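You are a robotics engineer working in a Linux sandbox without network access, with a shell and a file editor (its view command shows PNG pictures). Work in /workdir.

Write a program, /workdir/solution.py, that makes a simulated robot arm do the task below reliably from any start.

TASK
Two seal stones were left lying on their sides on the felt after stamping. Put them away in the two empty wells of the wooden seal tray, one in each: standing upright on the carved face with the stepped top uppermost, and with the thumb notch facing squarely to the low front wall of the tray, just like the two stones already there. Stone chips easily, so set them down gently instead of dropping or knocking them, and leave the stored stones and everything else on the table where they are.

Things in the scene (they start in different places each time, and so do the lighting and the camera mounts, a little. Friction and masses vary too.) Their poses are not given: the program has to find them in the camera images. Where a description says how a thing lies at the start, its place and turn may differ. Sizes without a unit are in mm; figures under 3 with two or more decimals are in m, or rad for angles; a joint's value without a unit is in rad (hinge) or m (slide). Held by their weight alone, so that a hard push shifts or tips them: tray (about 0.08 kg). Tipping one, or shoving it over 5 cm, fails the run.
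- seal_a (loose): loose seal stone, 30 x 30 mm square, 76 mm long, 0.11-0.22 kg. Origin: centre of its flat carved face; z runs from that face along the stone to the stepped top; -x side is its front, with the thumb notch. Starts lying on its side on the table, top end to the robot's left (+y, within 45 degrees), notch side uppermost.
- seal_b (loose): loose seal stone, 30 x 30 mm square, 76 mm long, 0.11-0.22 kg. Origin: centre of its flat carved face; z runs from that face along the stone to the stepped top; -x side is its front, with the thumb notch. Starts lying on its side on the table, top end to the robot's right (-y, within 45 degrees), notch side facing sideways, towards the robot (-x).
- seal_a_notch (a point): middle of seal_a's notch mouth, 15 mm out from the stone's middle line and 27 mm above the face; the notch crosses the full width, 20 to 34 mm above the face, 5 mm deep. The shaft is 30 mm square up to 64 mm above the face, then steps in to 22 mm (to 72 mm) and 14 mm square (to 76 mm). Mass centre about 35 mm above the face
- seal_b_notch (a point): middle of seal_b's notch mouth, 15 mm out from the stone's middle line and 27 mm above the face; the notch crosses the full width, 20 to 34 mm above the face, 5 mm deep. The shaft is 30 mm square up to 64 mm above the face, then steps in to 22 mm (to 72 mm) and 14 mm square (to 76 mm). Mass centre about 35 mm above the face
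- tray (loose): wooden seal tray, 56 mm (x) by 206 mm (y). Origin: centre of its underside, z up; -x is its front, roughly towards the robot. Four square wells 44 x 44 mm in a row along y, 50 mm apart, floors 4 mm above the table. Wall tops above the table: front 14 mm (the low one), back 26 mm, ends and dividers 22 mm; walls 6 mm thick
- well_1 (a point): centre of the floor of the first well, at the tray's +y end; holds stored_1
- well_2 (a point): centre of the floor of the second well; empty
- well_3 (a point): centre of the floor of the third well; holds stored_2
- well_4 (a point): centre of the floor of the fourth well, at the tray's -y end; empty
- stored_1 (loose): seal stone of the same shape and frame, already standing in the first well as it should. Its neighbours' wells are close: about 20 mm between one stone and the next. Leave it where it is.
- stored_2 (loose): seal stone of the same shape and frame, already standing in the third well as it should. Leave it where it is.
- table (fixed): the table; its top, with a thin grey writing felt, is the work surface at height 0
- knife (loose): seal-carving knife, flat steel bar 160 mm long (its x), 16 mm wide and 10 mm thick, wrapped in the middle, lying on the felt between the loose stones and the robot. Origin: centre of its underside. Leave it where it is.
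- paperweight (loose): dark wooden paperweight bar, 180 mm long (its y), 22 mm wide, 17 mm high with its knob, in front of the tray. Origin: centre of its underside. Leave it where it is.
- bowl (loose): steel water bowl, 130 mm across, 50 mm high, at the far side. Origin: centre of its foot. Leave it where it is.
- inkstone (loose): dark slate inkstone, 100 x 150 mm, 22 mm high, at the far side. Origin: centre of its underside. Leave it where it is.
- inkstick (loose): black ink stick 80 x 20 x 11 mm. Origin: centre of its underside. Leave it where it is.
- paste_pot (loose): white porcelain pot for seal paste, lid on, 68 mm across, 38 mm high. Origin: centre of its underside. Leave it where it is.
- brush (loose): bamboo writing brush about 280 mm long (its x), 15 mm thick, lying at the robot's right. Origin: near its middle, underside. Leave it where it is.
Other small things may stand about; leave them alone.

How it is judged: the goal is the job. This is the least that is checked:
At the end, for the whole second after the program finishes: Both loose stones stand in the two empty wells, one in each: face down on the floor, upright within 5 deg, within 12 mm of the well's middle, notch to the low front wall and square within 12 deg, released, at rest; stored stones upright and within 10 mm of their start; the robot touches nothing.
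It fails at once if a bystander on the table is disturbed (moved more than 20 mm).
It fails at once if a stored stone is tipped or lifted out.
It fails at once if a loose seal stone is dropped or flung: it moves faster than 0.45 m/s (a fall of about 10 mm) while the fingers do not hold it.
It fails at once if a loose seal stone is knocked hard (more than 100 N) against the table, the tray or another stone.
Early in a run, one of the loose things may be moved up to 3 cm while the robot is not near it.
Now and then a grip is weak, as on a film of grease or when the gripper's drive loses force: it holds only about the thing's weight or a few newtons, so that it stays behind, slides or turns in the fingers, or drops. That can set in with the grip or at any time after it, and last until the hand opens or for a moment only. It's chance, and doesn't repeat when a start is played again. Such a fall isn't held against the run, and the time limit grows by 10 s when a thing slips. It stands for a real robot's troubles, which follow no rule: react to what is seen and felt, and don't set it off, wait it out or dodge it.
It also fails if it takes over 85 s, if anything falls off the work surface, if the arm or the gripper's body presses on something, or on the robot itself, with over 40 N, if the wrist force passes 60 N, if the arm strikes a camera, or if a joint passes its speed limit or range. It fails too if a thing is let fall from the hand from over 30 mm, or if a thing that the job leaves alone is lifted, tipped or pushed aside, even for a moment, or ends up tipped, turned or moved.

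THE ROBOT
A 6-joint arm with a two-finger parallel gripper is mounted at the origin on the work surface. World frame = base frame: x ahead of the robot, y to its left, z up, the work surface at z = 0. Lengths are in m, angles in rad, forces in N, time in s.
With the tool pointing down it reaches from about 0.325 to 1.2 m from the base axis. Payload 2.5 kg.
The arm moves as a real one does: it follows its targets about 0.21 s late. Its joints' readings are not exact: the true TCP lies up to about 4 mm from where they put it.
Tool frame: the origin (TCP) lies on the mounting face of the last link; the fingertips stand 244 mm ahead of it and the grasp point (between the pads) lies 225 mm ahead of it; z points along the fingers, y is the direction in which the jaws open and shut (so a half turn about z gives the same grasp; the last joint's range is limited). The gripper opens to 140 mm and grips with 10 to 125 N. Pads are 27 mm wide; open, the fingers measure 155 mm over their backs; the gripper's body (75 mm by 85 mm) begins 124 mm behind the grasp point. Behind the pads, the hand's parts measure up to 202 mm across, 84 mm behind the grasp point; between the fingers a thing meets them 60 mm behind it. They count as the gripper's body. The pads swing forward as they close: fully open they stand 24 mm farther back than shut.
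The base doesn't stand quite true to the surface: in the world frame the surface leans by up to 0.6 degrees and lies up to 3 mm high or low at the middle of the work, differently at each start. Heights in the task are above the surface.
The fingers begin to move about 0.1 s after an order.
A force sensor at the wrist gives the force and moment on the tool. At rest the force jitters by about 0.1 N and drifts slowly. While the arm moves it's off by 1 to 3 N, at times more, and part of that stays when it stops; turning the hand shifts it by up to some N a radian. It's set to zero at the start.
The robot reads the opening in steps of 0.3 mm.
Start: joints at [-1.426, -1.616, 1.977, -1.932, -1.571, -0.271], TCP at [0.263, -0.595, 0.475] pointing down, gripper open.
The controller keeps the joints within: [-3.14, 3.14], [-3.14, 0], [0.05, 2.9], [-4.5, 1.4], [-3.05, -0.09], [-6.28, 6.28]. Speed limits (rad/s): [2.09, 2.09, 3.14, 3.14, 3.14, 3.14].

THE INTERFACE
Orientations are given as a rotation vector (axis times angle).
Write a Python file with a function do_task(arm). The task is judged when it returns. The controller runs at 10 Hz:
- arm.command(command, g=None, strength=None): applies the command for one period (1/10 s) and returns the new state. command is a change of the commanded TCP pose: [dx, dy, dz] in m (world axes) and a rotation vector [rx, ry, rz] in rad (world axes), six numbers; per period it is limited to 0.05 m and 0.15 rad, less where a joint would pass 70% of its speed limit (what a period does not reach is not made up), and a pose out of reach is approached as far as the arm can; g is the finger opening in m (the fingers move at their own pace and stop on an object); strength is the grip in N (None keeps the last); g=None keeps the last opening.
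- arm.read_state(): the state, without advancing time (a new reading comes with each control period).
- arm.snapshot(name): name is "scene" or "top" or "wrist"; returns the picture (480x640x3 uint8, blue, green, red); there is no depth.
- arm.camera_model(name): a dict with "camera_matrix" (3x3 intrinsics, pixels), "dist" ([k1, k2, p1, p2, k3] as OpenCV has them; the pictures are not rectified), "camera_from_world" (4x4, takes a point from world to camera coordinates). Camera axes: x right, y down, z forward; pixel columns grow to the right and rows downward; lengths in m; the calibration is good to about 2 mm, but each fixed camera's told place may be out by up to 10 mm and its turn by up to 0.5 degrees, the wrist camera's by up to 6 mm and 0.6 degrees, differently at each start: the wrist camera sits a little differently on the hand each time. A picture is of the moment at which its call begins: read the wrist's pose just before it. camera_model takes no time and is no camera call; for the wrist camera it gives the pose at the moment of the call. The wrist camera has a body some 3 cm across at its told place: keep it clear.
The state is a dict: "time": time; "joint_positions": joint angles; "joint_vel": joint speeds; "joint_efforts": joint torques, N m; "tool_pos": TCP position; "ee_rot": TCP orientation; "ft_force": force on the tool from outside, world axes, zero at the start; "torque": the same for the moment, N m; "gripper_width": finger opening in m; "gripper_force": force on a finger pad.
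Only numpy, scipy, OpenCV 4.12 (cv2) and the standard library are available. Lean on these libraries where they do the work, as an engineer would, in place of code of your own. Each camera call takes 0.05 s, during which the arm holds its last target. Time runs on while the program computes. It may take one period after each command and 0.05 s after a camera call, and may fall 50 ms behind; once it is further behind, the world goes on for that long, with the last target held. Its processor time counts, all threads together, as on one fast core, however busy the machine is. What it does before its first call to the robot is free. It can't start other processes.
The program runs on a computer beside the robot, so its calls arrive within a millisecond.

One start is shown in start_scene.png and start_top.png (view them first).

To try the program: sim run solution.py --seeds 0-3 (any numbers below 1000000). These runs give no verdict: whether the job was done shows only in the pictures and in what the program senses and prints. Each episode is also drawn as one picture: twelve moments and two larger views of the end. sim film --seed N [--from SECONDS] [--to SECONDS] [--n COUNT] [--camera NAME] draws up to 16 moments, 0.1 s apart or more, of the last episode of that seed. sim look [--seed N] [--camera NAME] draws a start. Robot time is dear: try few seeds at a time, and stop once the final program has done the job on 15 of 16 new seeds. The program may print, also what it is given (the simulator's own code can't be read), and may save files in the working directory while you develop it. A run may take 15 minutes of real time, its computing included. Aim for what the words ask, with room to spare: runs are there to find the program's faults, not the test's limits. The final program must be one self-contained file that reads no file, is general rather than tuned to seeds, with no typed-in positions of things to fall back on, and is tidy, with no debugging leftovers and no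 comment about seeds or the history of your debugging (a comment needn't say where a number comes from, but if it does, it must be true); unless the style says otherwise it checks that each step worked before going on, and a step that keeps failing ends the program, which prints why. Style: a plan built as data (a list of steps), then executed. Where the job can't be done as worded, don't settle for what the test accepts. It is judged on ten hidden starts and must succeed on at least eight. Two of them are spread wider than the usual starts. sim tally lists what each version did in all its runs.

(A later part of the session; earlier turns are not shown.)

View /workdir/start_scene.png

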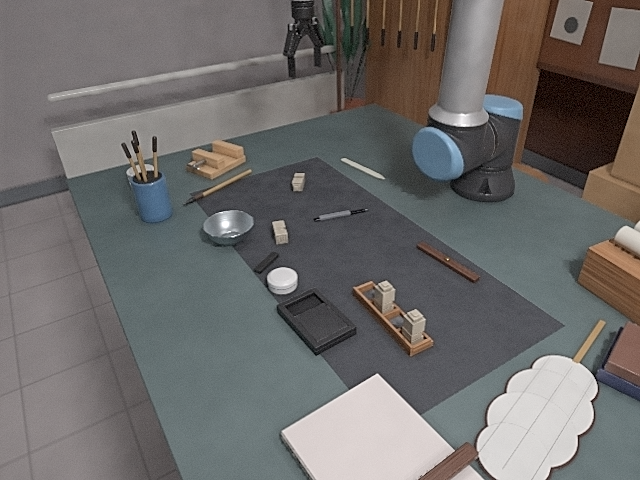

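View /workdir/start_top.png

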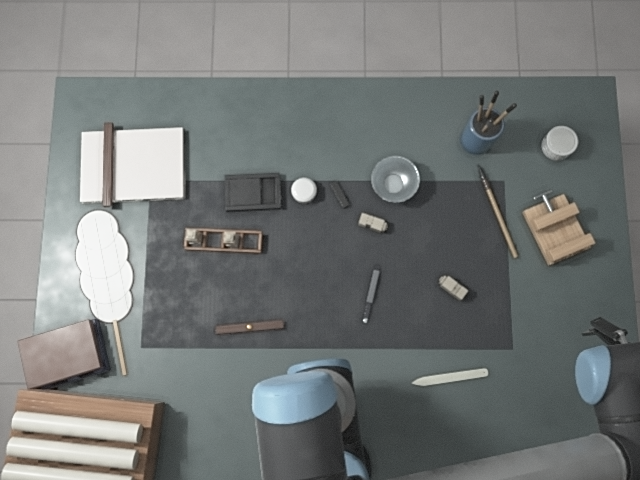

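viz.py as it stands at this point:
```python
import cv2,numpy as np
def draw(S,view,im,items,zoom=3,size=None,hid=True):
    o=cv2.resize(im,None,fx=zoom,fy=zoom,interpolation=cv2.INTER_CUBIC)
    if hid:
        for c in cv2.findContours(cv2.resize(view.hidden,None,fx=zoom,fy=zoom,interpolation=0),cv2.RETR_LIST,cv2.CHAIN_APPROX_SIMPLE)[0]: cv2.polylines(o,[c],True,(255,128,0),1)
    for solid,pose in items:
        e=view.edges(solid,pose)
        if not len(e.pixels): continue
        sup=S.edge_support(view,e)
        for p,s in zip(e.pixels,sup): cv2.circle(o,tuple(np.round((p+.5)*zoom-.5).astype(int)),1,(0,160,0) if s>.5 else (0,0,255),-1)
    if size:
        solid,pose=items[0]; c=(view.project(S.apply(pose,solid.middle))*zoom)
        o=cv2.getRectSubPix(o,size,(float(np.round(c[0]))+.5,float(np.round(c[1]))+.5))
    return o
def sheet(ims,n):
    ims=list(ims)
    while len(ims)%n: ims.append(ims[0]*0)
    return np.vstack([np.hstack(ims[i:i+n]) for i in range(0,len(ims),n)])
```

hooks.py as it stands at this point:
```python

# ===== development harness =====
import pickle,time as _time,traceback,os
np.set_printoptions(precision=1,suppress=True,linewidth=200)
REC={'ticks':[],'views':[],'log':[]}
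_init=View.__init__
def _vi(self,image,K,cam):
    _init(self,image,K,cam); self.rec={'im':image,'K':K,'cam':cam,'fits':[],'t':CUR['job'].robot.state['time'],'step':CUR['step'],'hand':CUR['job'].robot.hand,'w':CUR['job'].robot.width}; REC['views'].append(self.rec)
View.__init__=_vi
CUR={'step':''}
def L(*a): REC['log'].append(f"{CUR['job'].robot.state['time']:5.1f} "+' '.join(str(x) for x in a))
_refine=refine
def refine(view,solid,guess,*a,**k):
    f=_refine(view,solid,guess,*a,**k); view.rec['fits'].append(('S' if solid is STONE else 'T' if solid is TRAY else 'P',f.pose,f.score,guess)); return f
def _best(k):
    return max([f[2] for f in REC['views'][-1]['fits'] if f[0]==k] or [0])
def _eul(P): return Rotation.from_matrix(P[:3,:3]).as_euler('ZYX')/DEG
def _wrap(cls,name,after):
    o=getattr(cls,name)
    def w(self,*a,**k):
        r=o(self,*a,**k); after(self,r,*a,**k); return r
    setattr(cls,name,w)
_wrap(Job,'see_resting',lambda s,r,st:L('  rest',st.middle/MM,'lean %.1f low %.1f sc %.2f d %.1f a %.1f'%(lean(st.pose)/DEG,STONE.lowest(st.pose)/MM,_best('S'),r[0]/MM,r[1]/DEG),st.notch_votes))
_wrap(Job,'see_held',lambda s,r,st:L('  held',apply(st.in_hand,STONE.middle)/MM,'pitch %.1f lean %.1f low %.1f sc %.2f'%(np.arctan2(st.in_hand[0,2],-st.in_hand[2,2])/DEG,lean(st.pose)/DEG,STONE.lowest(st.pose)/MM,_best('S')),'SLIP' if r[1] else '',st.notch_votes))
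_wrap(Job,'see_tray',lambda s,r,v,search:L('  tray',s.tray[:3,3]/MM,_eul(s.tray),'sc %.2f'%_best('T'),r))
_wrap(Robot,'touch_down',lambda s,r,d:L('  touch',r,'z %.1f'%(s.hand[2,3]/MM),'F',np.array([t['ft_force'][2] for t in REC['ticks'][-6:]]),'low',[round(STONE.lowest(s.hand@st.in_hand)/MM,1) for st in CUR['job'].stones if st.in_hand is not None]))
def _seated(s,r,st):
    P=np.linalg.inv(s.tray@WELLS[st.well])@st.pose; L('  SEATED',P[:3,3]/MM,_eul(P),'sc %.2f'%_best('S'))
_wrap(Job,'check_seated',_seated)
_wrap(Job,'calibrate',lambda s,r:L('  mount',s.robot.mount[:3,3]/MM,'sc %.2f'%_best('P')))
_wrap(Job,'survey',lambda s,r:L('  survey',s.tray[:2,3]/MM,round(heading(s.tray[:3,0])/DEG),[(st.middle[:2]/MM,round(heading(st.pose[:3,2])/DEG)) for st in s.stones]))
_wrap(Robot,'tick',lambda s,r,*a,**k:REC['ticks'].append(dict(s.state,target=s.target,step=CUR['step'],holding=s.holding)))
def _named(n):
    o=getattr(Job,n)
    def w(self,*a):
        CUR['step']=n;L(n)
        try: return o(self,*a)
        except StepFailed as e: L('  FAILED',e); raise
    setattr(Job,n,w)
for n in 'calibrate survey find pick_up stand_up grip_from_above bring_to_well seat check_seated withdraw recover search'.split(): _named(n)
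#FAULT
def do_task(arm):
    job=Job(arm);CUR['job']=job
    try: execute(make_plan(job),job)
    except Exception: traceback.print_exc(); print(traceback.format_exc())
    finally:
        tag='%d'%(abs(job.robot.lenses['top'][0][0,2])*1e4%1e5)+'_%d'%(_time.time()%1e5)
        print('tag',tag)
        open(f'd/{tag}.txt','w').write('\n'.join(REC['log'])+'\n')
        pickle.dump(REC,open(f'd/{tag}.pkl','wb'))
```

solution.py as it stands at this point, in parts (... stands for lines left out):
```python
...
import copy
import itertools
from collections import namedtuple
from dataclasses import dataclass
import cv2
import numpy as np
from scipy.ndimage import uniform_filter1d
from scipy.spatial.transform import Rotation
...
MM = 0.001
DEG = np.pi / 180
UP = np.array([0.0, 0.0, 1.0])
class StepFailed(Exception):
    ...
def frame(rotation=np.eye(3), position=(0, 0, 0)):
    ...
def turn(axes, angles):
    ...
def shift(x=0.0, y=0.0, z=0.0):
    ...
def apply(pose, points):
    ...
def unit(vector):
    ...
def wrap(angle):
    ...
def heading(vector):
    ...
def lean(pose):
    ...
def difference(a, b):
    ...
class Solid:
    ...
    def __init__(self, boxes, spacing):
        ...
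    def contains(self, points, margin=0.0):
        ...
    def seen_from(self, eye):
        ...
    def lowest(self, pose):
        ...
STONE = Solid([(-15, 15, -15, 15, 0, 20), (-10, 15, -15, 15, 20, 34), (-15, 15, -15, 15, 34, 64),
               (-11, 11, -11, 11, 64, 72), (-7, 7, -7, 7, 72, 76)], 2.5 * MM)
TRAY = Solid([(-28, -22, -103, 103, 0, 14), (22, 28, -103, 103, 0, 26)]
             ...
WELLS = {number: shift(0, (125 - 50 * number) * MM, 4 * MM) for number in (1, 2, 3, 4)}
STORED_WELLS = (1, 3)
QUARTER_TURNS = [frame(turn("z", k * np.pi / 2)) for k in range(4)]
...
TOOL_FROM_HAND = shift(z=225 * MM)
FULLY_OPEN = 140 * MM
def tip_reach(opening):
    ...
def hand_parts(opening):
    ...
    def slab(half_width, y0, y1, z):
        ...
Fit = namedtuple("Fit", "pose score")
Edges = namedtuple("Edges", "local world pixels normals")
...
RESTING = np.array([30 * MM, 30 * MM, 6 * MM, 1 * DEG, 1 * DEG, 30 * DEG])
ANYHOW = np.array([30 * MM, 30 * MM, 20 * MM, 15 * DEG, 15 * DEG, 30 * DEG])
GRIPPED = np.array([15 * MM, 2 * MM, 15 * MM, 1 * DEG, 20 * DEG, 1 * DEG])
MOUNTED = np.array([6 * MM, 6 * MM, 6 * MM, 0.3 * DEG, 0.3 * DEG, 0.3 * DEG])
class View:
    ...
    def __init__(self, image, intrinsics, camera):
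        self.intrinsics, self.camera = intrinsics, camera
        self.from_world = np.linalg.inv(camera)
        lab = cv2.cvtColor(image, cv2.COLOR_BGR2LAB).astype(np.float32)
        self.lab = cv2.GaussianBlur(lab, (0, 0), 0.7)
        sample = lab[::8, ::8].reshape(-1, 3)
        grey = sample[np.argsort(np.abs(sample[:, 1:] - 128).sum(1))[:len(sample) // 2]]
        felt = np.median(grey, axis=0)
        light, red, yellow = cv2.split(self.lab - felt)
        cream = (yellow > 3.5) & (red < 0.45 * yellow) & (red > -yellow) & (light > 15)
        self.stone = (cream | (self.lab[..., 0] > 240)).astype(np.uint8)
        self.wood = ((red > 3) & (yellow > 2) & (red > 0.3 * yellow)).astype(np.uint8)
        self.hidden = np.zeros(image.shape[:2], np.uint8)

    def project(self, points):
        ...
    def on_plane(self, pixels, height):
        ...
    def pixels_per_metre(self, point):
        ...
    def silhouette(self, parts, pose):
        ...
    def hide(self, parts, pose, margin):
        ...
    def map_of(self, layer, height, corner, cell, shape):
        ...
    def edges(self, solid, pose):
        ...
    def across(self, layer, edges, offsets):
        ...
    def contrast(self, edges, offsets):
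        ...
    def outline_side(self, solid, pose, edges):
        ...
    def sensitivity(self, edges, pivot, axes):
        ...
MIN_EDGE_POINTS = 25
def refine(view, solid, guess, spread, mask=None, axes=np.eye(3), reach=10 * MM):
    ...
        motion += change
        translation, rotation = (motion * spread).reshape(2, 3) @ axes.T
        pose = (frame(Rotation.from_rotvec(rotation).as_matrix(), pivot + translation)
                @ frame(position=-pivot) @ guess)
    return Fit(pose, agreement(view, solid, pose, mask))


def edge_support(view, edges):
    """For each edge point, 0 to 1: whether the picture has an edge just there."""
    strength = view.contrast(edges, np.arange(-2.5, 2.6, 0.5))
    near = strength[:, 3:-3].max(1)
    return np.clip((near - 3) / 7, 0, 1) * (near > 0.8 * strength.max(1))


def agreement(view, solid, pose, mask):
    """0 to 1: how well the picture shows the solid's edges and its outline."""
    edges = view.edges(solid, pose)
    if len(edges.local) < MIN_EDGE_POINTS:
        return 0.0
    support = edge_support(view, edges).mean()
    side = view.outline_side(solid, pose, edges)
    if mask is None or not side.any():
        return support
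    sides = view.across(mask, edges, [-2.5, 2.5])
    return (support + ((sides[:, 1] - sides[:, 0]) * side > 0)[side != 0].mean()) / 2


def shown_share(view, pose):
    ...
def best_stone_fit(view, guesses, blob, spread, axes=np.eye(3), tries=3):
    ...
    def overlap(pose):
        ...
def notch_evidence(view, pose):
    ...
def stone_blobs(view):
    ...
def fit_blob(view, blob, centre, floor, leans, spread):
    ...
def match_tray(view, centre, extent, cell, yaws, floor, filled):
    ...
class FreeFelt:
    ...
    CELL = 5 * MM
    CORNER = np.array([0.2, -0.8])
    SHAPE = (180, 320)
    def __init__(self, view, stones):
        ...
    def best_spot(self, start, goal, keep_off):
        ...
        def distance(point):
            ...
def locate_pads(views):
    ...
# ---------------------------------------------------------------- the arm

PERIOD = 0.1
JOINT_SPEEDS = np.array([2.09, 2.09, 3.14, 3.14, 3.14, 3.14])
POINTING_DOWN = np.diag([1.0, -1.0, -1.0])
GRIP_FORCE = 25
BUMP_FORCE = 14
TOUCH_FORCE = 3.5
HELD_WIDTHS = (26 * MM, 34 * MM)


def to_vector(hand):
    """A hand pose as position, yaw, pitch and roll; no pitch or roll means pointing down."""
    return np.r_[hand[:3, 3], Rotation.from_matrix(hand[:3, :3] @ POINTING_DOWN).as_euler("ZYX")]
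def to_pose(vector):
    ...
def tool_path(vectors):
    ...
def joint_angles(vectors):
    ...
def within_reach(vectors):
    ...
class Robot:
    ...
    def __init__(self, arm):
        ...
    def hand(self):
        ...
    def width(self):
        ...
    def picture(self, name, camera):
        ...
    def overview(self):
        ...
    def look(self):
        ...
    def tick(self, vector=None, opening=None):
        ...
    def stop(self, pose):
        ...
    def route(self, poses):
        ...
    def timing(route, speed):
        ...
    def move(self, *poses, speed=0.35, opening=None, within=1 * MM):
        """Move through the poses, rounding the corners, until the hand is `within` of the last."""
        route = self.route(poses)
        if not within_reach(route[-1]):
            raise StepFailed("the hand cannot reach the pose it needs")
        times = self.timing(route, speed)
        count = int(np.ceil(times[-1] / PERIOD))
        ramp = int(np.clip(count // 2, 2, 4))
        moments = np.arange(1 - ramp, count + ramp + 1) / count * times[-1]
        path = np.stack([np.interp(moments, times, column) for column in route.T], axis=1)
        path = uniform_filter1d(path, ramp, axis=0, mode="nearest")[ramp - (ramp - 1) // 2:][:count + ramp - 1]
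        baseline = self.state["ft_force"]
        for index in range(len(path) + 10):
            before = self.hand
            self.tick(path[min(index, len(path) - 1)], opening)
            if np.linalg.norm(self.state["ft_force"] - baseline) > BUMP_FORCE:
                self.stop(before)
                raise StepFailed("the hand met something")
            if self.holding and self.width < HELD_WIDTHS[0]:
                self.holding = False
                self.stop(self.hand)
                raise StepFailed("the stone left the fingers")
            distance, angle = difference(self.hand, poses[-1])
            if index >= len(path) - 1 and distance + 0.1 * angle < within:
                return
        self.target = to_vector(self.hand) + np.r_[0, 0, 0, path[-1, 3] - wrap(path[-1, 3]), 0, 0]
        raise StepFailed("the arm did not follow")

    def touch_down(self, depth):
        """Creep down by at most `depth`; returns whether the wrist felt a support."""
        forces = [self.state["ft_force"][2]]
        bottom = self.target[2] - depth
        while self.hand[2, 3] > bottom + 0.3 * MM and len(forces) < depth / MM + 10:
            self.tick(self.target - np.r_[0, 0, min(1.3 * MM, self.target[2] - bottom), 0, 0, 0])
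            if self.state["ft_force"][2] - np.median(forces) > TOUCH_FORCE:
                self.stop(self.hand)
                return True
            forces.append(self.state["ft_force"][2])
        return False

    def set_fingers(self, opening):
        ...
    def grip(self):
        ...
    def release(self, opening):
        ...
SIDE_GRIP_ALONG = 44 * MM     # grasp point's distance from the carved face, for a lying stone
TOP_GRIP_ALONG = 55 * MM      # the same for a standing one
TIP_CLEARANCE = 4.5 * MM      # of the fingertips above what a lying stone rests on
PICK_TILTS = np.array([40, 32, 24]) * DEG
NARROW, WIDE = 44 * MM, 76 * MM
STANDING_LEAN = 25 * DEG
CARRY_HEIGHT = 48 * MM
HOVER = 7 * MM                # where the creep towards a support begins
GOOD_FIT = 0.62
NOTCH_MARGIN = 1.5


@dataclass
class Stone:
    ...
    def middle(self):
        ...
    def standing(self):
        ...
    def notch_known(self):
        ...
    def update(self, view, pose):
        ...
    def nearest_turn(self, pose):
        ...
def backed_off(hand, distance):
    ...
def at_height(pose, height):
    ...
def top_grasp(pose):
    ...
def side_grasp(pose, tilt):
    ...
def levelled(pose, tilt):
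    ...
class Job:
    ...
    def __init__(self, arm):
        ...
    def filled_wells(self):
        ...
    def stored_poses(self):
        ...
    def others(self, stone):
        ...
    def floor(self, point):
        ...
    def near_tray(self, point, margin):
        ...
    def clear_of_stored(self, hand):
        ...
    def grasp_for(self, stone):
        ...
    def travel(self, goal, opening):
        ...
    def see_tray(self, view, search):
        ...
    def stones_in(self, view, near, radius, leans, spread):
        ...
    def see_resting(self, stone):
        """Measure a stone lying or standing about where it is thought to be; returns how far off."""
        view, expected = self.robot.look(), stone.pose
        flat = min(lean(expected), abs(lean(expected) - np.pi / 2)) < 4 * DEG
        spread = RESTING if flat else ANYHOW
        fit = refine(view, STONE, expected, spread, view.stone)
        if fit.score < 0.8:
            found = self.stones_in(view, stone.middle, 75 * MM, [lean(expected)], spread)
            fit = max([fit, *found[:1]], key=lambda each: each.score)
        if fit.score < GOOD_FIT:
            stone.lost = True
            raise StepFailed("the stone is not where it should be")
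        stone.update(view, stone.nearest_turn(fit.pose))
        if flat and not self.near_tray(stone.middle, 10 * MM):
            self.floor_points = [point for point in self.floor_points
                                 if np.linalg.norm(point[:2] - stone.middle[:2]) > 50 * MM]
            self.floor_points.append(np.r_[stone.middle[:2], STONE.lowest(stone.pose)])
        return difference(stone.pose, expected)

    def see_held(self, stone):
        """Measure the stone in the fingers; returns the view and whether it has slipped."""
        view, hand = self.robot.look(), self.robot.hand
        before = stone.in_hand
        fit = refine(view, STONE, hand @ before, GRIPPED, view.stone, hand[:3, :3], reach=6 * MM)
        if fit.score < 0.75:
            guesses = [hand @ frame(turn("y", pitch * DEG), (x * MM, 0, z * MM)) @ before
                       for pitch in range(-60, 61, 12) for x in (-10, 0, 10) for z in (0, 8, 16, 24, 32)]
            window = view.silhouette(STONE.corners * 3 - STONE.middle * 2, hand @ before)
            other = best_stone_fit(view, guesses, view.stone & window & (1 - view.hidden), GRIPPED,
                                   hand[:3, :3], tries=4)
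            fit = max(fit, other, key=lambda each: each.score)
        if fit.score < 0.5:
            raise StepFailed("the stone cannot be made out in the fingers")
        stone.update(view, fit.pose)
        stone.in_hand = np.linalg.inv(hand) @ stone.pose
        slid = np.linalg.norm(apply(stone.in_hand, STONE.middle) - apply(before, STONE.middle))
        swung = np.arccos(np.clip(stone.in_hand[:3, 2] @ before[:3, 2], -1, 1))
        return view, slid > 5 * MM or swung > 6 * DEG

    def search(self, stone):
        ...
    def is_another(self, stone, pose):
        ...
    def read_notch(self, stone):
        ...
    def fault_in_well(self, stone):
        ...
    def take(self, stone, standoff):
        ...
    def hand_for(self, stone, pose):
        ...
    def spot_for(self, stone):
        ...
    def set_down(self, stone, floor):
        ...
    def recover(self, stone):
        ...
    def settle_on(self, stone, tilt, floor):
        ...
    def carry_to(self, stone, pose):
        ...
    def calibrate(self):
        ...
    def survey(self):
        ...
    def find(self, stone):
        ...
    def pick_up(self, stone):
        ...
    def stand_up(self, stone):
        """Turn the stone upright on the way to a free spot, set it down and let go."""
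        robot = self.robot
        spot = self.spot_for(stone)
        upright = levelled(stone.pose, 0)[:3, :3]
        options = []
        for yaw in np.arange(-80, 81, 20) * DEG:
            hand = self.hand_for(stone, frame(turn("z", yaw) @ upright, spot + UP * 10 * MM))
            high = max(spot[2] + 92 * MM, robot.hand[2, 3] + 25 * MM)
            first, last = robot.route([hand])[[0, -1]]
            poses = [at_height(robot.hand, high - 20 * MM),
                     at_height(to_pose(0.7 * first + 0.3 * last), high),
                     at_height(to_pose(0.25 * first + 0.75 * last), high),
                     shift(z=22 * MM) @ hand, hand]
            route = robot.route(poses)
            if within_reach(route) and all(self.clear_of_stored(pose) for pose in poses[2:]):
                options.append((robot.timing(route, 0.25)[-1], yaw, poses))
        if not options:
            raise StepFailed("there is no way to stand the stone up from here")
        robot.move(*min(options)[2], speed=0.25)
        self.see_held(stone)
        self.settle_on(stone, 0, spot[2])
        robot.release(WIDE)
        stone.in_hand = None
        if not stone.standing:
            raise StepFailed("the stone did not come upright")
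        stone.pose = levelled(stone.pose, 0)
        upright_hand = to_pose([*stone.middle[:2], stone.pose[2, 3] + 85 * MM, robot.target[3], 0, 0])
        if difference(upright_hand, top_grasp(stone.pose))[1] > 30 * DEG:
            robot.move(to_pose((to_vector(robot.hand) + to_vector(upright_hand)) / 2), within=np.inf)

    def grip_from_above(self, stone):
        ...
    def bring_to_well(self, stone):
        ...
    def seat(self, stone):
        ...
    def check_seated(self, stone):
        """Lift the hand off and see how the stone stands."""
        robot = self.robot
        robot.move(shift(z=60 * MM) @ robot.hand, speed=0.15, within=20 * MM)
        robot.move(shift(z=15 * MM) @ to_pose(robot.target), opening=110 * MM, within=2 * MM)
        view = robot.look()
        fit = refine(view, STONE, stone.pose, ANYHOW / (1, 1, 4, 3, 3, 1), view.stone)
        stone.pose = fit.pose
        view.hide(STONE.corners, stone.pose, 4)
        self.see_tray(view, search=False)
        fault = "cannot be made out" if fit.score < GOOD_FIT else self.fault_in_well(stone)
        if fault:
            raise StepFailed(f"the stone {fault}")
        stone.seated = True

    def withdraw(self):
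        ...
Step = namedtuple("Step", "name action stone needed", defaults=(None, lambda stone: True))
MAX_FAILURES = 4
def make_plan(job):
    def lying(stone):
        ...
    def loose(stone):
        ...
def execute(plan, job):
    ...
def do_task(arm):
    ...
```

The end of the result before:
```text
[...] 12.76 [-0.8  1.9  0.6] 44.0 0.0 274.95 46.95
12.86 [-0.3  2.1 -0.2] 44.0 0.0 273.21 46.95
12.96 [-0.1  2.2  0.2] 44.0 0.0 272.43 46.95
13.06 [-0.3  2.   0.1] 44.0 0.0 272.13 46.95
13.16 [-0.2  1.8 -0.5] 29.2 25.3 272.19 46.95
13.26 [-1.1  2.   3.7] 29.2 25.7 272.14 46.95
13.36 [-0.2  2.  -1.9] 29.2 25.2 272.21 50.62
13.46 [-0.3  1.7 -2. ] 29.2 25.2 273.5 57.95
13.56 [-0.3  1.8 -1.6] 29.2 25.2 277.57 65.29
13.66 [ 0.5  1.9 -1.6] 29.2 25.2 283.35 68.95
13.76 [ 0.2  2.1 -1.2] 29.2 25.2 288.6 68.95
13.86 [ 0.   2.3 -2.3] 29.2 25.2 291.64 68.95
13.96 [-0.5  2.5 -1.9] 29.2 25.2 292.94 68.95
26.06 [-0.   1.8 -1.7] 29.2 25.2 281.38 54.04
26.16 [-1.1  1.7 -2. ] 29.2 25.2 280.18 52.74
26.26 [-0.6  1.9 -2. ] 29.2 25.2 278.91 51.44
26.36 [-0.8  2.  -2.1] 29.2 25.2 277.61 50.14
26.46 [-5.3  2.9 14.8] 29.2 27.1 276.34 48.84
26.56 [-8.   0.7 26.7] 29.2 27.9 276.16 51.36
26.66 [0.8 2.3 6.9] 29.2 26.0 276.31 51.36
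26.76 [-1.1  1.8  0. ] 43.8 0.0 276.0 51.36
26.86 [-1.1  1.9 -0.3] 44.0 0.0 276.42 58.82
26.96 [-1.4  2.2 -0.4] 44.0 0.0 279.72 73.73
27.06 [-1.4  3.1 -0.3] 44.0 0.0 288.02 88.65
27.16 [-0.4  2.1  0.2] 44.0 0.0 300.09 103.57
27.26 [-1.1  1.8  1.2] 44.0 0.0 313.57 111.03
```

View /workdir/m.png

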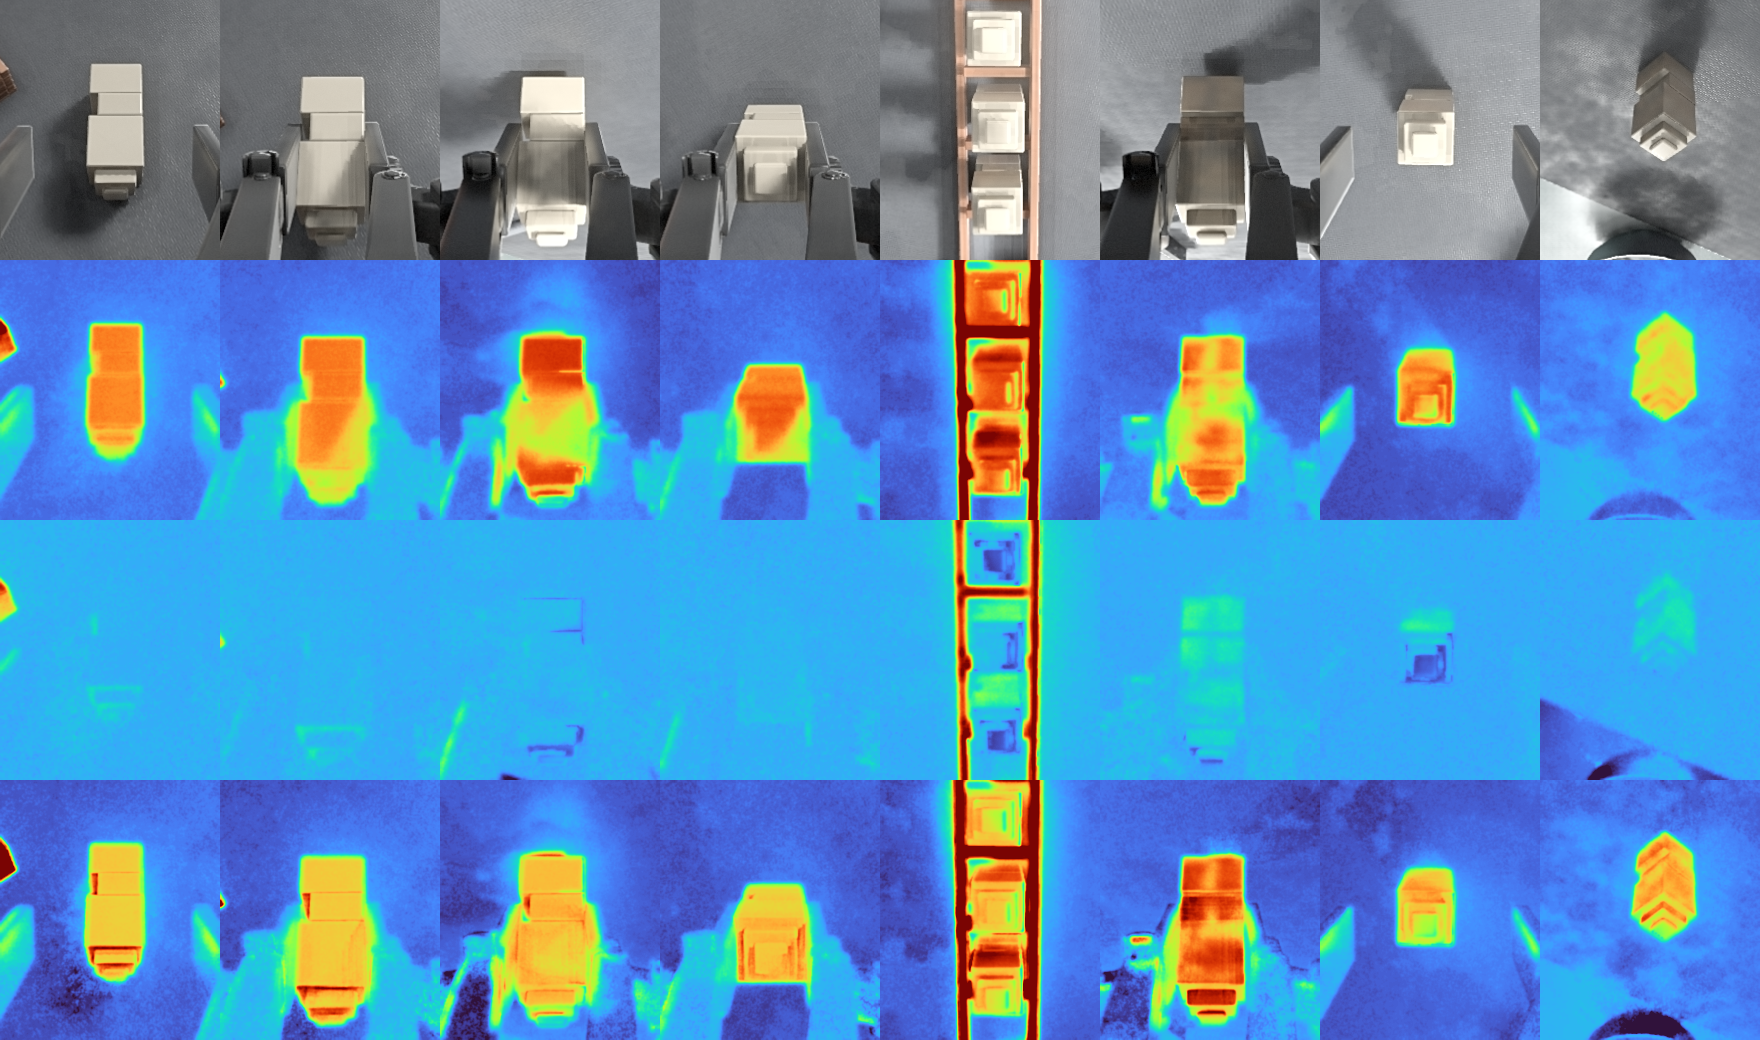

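```bash
cd /workdir; python3 - <<'E'
s=open('solution.py').read()
def rep(a,b):
    global s
    assert s.count(a)==1,(s.count(a),a); s=s.replace(a,b)
a=s.index('        lab = cv2.cvtColor(image'); b=s.index('        self.hidden = np.zeros')
s=s[:a]+'''        lab = cv2.cvtColor(image.astype(np.float32) / 255, cv2.COLOR_BGR2LAB)
        light, red, yellow = cv2.split(cv2.GaussianBlur(lab, (0, 0), 0.7))
        self.lab = cv2.merge([light * 2.55, red, yellow])
        # Colour per lightness is much the same in light and in shade. It is taken relative to the
        # felt's, which is the least warm of the greys that fill most of each picture.
        red, yellow = red / (light + 16), yellow / (light + 16)
        grey = ((np.abs(red) < 0.025) & (np.abs(yellow) < 0.07) & (light > 20))[::4, ::4]
        if grey.any():
            red, yellow = red - np.median(red[::4, ::4][grey]), yellow - np.percentile(yellow[::4, ::4][grey], 30)
        self.wood = ((red > 0.07) & (yellow > 0.06)).astype(np.uint8)
        cream = (yellow > 0.065) & (np.abs(red) <= 0.07) & (light > 12)
        self.stone = (cream | (light > 95)).astype(np.uint8)
'''+s[b:]
rep('''    sides = view.across(mask, edges, [-2.5, 2.5])''','''    sides = view.across(mask, edges, [-3, 3])''')
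rep('''def edge_support(''','''def track(view, solid, guess, spread, mask, axes=np.eye(3), reach=10 * MM):
    """Fit a pose that is probably, but not surely, very near the guess."""
    near = refine(view, solid, guess, spread, None, axes).pose
    near = Fit(near, agreement(view, solid, near, mask))
    far = refine(view, solid, guess, spread, mask, axes, reach)
    return far if far.score > near.score + 0.02 else near


def edge_support(''')
rep("fit = refine(view, STONE, expected, spread, view.stone)","fit = track(view, STONE, expected, spread, view.stone)")
rep("fit = refine(view, STONE, hand @ before,","fit = track(view, STONE, hand @ before,")
rep("fit = refine(view, STONE, stone.pose, ANYHOW / (1, 1, 4, 3, 3, 1), view.stone)","fit = track(view, STONE, stone.pose, RESTING / (3, 3, 3, 1, 1, 3), view.stone, reach=5 * MM)")
rep('''        stone.update(view, stone.nearest_turn(fit.pose))
        if flat''','''        pose = stone.nearest_turn(fit.pose)
        stone.update(view, pose)
        if flat''')
rep("return difference(stone.pose, expected)","return difference(pose, expected)")
rep("len(forces) < depth / MM + 10","len(forces) < depth / CREEP + 10")
rep("min(1.3 * MM, self","min(CREEP, self")
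rep('''                self.stop(self.hand)
                return True''','''                self.stop(shift(z=0.3 * MM) @ self.hand)
                return True''')
rep("TOUCH_FORCE = 3.5","TOUCH_FORCE = 3.0\nCREEP = 0.8 * MM              # per period, when feeling for a support")
rep("HOVER = 7 * MM ","HOVER = 5 * MM ")
rep("spot + UP * 10 * MM","spot + UP * 8 * MM")
open('solution.py','w').write(s)
E
cat > t4.py <<'E'
import sys,pickle,time,solution as S
from solution import *
from viz import *
np.set_printoptions(precision=1,suppress=True,linewidth=200)
rng=np.random.default_rng(0);out=[]
for tag in sys.argv[1:]:
  R=pickle.load(open(f'd/{tag}.pkl','rb'))
  for r in R['views'][2:]:
    t=time.process_time();v=View(r['im'],r['K'],r['cam']);v.hide(hand_parts(r['w']),r['hand'],2);t=time.process_time()-t
    fs=[f for f in r['fits'] if f[0]=='S']
    if not fs: continue
    held=r['w']<.035; g=max(fs,key=lambda f:f[2])[1] if not held else fs[0][3]
    ax=r['hand'][:3,:3] if held else np.eye(3)
    sp=GRIPPED if held else RESTING
    f0=track(v,STONE,g,sp,v.stone,ax,6*MM if held else 10*MM);errs=[]
    for k in range(12):
        d=rng.normal(size=6)*(np.array([2*MM,.3*MM,3*MM,0,3*DEG,0]) if held else np.array([3*MM,3*MM,2*MM,0,0,3*DEG]))
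        c=apply(f0.pose,STONE.middle)
        g2=frame(Rotation.from_rotvec(ax@d[3:]).as_matrix(),c+ax@d[:3])@frame(position=-c)@f0.pose
        f=track(v,STONE,g2,sp,v.stone,ax,6*MM if held else 10*MM);errs.append(np.linalg.norm(apply(f.pose,STONE.middle)-c)/MM)
    P=np.linalg.inv(r['hand'])@f0.pose
    print('%.1f'%r['t'],r['step'][:8],'H' if held else ' ',apply(P if held else f0.pose,STONE.middle)/MM,'lean %.1f low %.1f sc %.2f'%(lean(f0.pose)/DEG,STONE.lowest(f0.pose)/MM,f0.score),np.sort(errs)[[6,9,10,11]],notch_evidence(v,f0.pose),'%.3f'%t)
    im=r['im'].copy()
    for m,c in((v.stone,(0,255,255)),(v.wood,(255,0,255))):
        im[cv2.morphologyEx(m,cv2.MORPH_GRADIENT,np.ones((2,2)))>0]=c
    out.append(draw(S,v,im,[(STONE,f0.pose)],2,(320,380)))
cv2.imwrite('m.png',sheet(out[:30],6))
E
python3 t4.py 20021_22141
```

View /workdir/m.png

```text
3.0 find   [545.3  56.1   8. ] lean 89.6 low -7.3 sc 0.90 [0.3 0.5 0.5 1. ] [ 0.  -0.5 -0.   2. ] 0.129
3.7 find   [544.5  55.6   9.4] lean 89.7 low -6.0 sc 0.91 [0.1 0.4 0.5 0.6] [ 2.   0.  -0.7 -0.3] 0.019
4.5 pick_up   [544.8  55.8   9.1] lean 89.8 low -6.4 sc 0.92 [0.2 0.2 0.3 0.4] [ 2.   0.  -1.2 -0.8] 0.017
6.8 pick_up H [-3.7 -0.1 14.2] lean 89.8 low 13.7 sc 0.86 [0.4 0.6 0.6 0.6] [ 0.   0.  -2.  -3.8] 0.020
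9.0 stand_up H [-3.5  0.1 13.4] lean 1.3 low 4.1 sc 0.79 [0.1 0.3 0.8 0.9] [ 1.   0.  -1.  -3.9] 0.011
11.7 grip_fro   [572.   88.3  29.8] lean 1.1 low -8.6 sc 0.87 [0.3 0.5 0.5 0.7] [0. 0. 0. 0.] 0.017
14.0 grip_fro H [-1.2 -0.  21.4] lean 0.9 low 8.3 sc 0.91 [0.5 1.3 1.5 1.9] [0. 0. 0. 0.] 0.010
14.0 recover H [-1.3 -0.  21.6] lean 1.1 low 8.3 sc 0.91 [0.2 0.8 0.8 2.1] [0. 0. 0. 0.] 0.013
14.7 recover H [-1.3 -0.1 21.6] lean 3.2 low 6.3 sc 0.91 [0.2 0.3 0.6 0.8] [0. 0. 0. 0.] 0.017
18.0 find   [571.7  88.   28.9] lean 1.1 low -9.4 sc 0.89 [0.9 1.4 1.7 2.4] [0. 0. 0. 0.] 0.016
18.9 grip_fro   [572.   88.2  29.3] lean 1.1 low -9.1 sc 0.88 [0.4 0.8 2.6 2.8] [0. 0. 0. 0.] 0.011
21.1 grip_fro H [-1.2  0.  21.9] lean 0.8 low 6.8 sc 0.89 [0.4 0.9 0.9 1.1] [0. 0. 0. 0.] 0.017
22.5 bring_to H [ 1.3 -0.3 12.6] lean 2.2 low 46.4 sc 0.91 [0.4 0.7 1.2 1.4] [0. 0. 0. 0.] 0.016
24.7 seat H [ 1.7 -0.4 11.3] lean 0.2 low 39.4 sc 0.46 [11.1 13.  19.3 20.3] [0. 0. 0. 0.] 0.024
27.9 check_se   [452.3 230.9  38.8] lean 5.0 low -0.4 sc 0.48 [12.  13.  13.1 14.3] [0. 0. 0. 0.] 0.009
30.8 find   [ 610.7 -164.5    9.4] lean 90.4 low -6.0 sc 0.68 [0.3 0.5 1.4 2. ] [8. 2. 0. 2.] 0.016
31.9 pick_up   [ 610.5 -164.8    8.7] lean 90.6 low -6.7 sc 0.81 [0.2 0.4 0.4 1.2] [8. 2. 0. 2.] 0.017
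34.1 pick_up H [-3.9 -0.4 15.6] lean 92.7 low 11.3 sc 0.84 [0.4 0.4 0.4 0.4] [ 1.   0.   0.  -0.5] 0.018
36.3 stand_up H [-3.5 -0.2 15. ] lean 2.4 low 3.0 sc 0.93 [0.3 0.4 0.5 1. ] [4.2 0.  0.  0.2] 0.018
40.2 grip_fro   [ 596.1 -270.8   30.1] lean 1.0 low -8.2 sc 0.85 [0.7 0.9 1.  1.3] [0. 0. 0. 0.] 0.018
41.5 search   [ 599.9 -272.6   32.6] lean 11.6 low -8.3 sc 0.81 [1.1 1.5 2.8 3.7] [0. 0. 0. 0.] 0.016
43.3 search   [ 600.9 -267.9   29.2] lean 8.3 low -10.6 sc 0.60 [2.9 4.4 4.7 6.8] [ 2.3 -0.1 -0.   0.8] 0.009
44.7 search   [ 597.  -270.2   22.9] lean 1.5 low -15.6 sc 0.86 [0.7 1.6 2.  3.4] [0. 0. 0. 0.] 0.009
46.3 search   [ 600.4 -266.6   27.8] lean 1.6 low -10.7 sc 0.92 [0.3 0.5 0.6 0.8] [ 4.3  0.9 -0.3  0.2] 0.014
47.7 search   [ 599.1 -266.7   24.4] lean 7.8 low -15.9 sc 0.66 [5.4 6.2 6.6 8.7] [0. 0. 0. 0.] 0.016
49.0 search   [ 600.3 -267.    27.9] lean 1.8 low -10.7 sc 0.92 [0.2 0.3 0.5 1.1] [ 3.7  0.7 -0.9 -0.6] 0.016
50.5 search   [ 596.  -270.7   30.3] lean 1.4 low -8.1 sc 0.85 [1.2 1.9 2.2 2.3] [0. 0. 0. 0.] 0.018
51.3 grip_fro   [ 595.9 -270.7   31.3] lean 1.1 low -7.0 sc 0.85 [0.7 1.  1.  1.3] [0. 0. 0. 0.] 0.011
52.6 search   [ 600.3 -272.    30.6] lean 11.0 low -10.0 sc 0.82 [1.1 1.7 2.4 2.4] [0. 0. 0. 0.] 0.013
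54.4 search   [ 597.3 -273.3   29.9] lean 0.8 low -8.4 sc 0.91 [0.6 0.7 0.7 0.8] [ 0.7 -0.  -2.1 -1.5] 0.011
56.3 search   [ 600.3 -266.6   27.8] lean 1.3 low -10.6 sc 0.91 [0.3 0.5 0.6 0.6] [ 3.5  0.8 -0.3  0.1] 0.010
57.8 search   [ 601.2 -269.4   25.2] lean 8.8 low -15.1 sc 0.65 [4.  4.3 4.5 5.1] [0. 0. 0. 0.] 0.013
59.0 search   [ 600.2 -266.8   27.8] lean 1.6 low -10.6 sc 0.92 [0.2 0.3 0.5 0.7] [ 3.7  0.8 -0.4  0.6] 0.010
```

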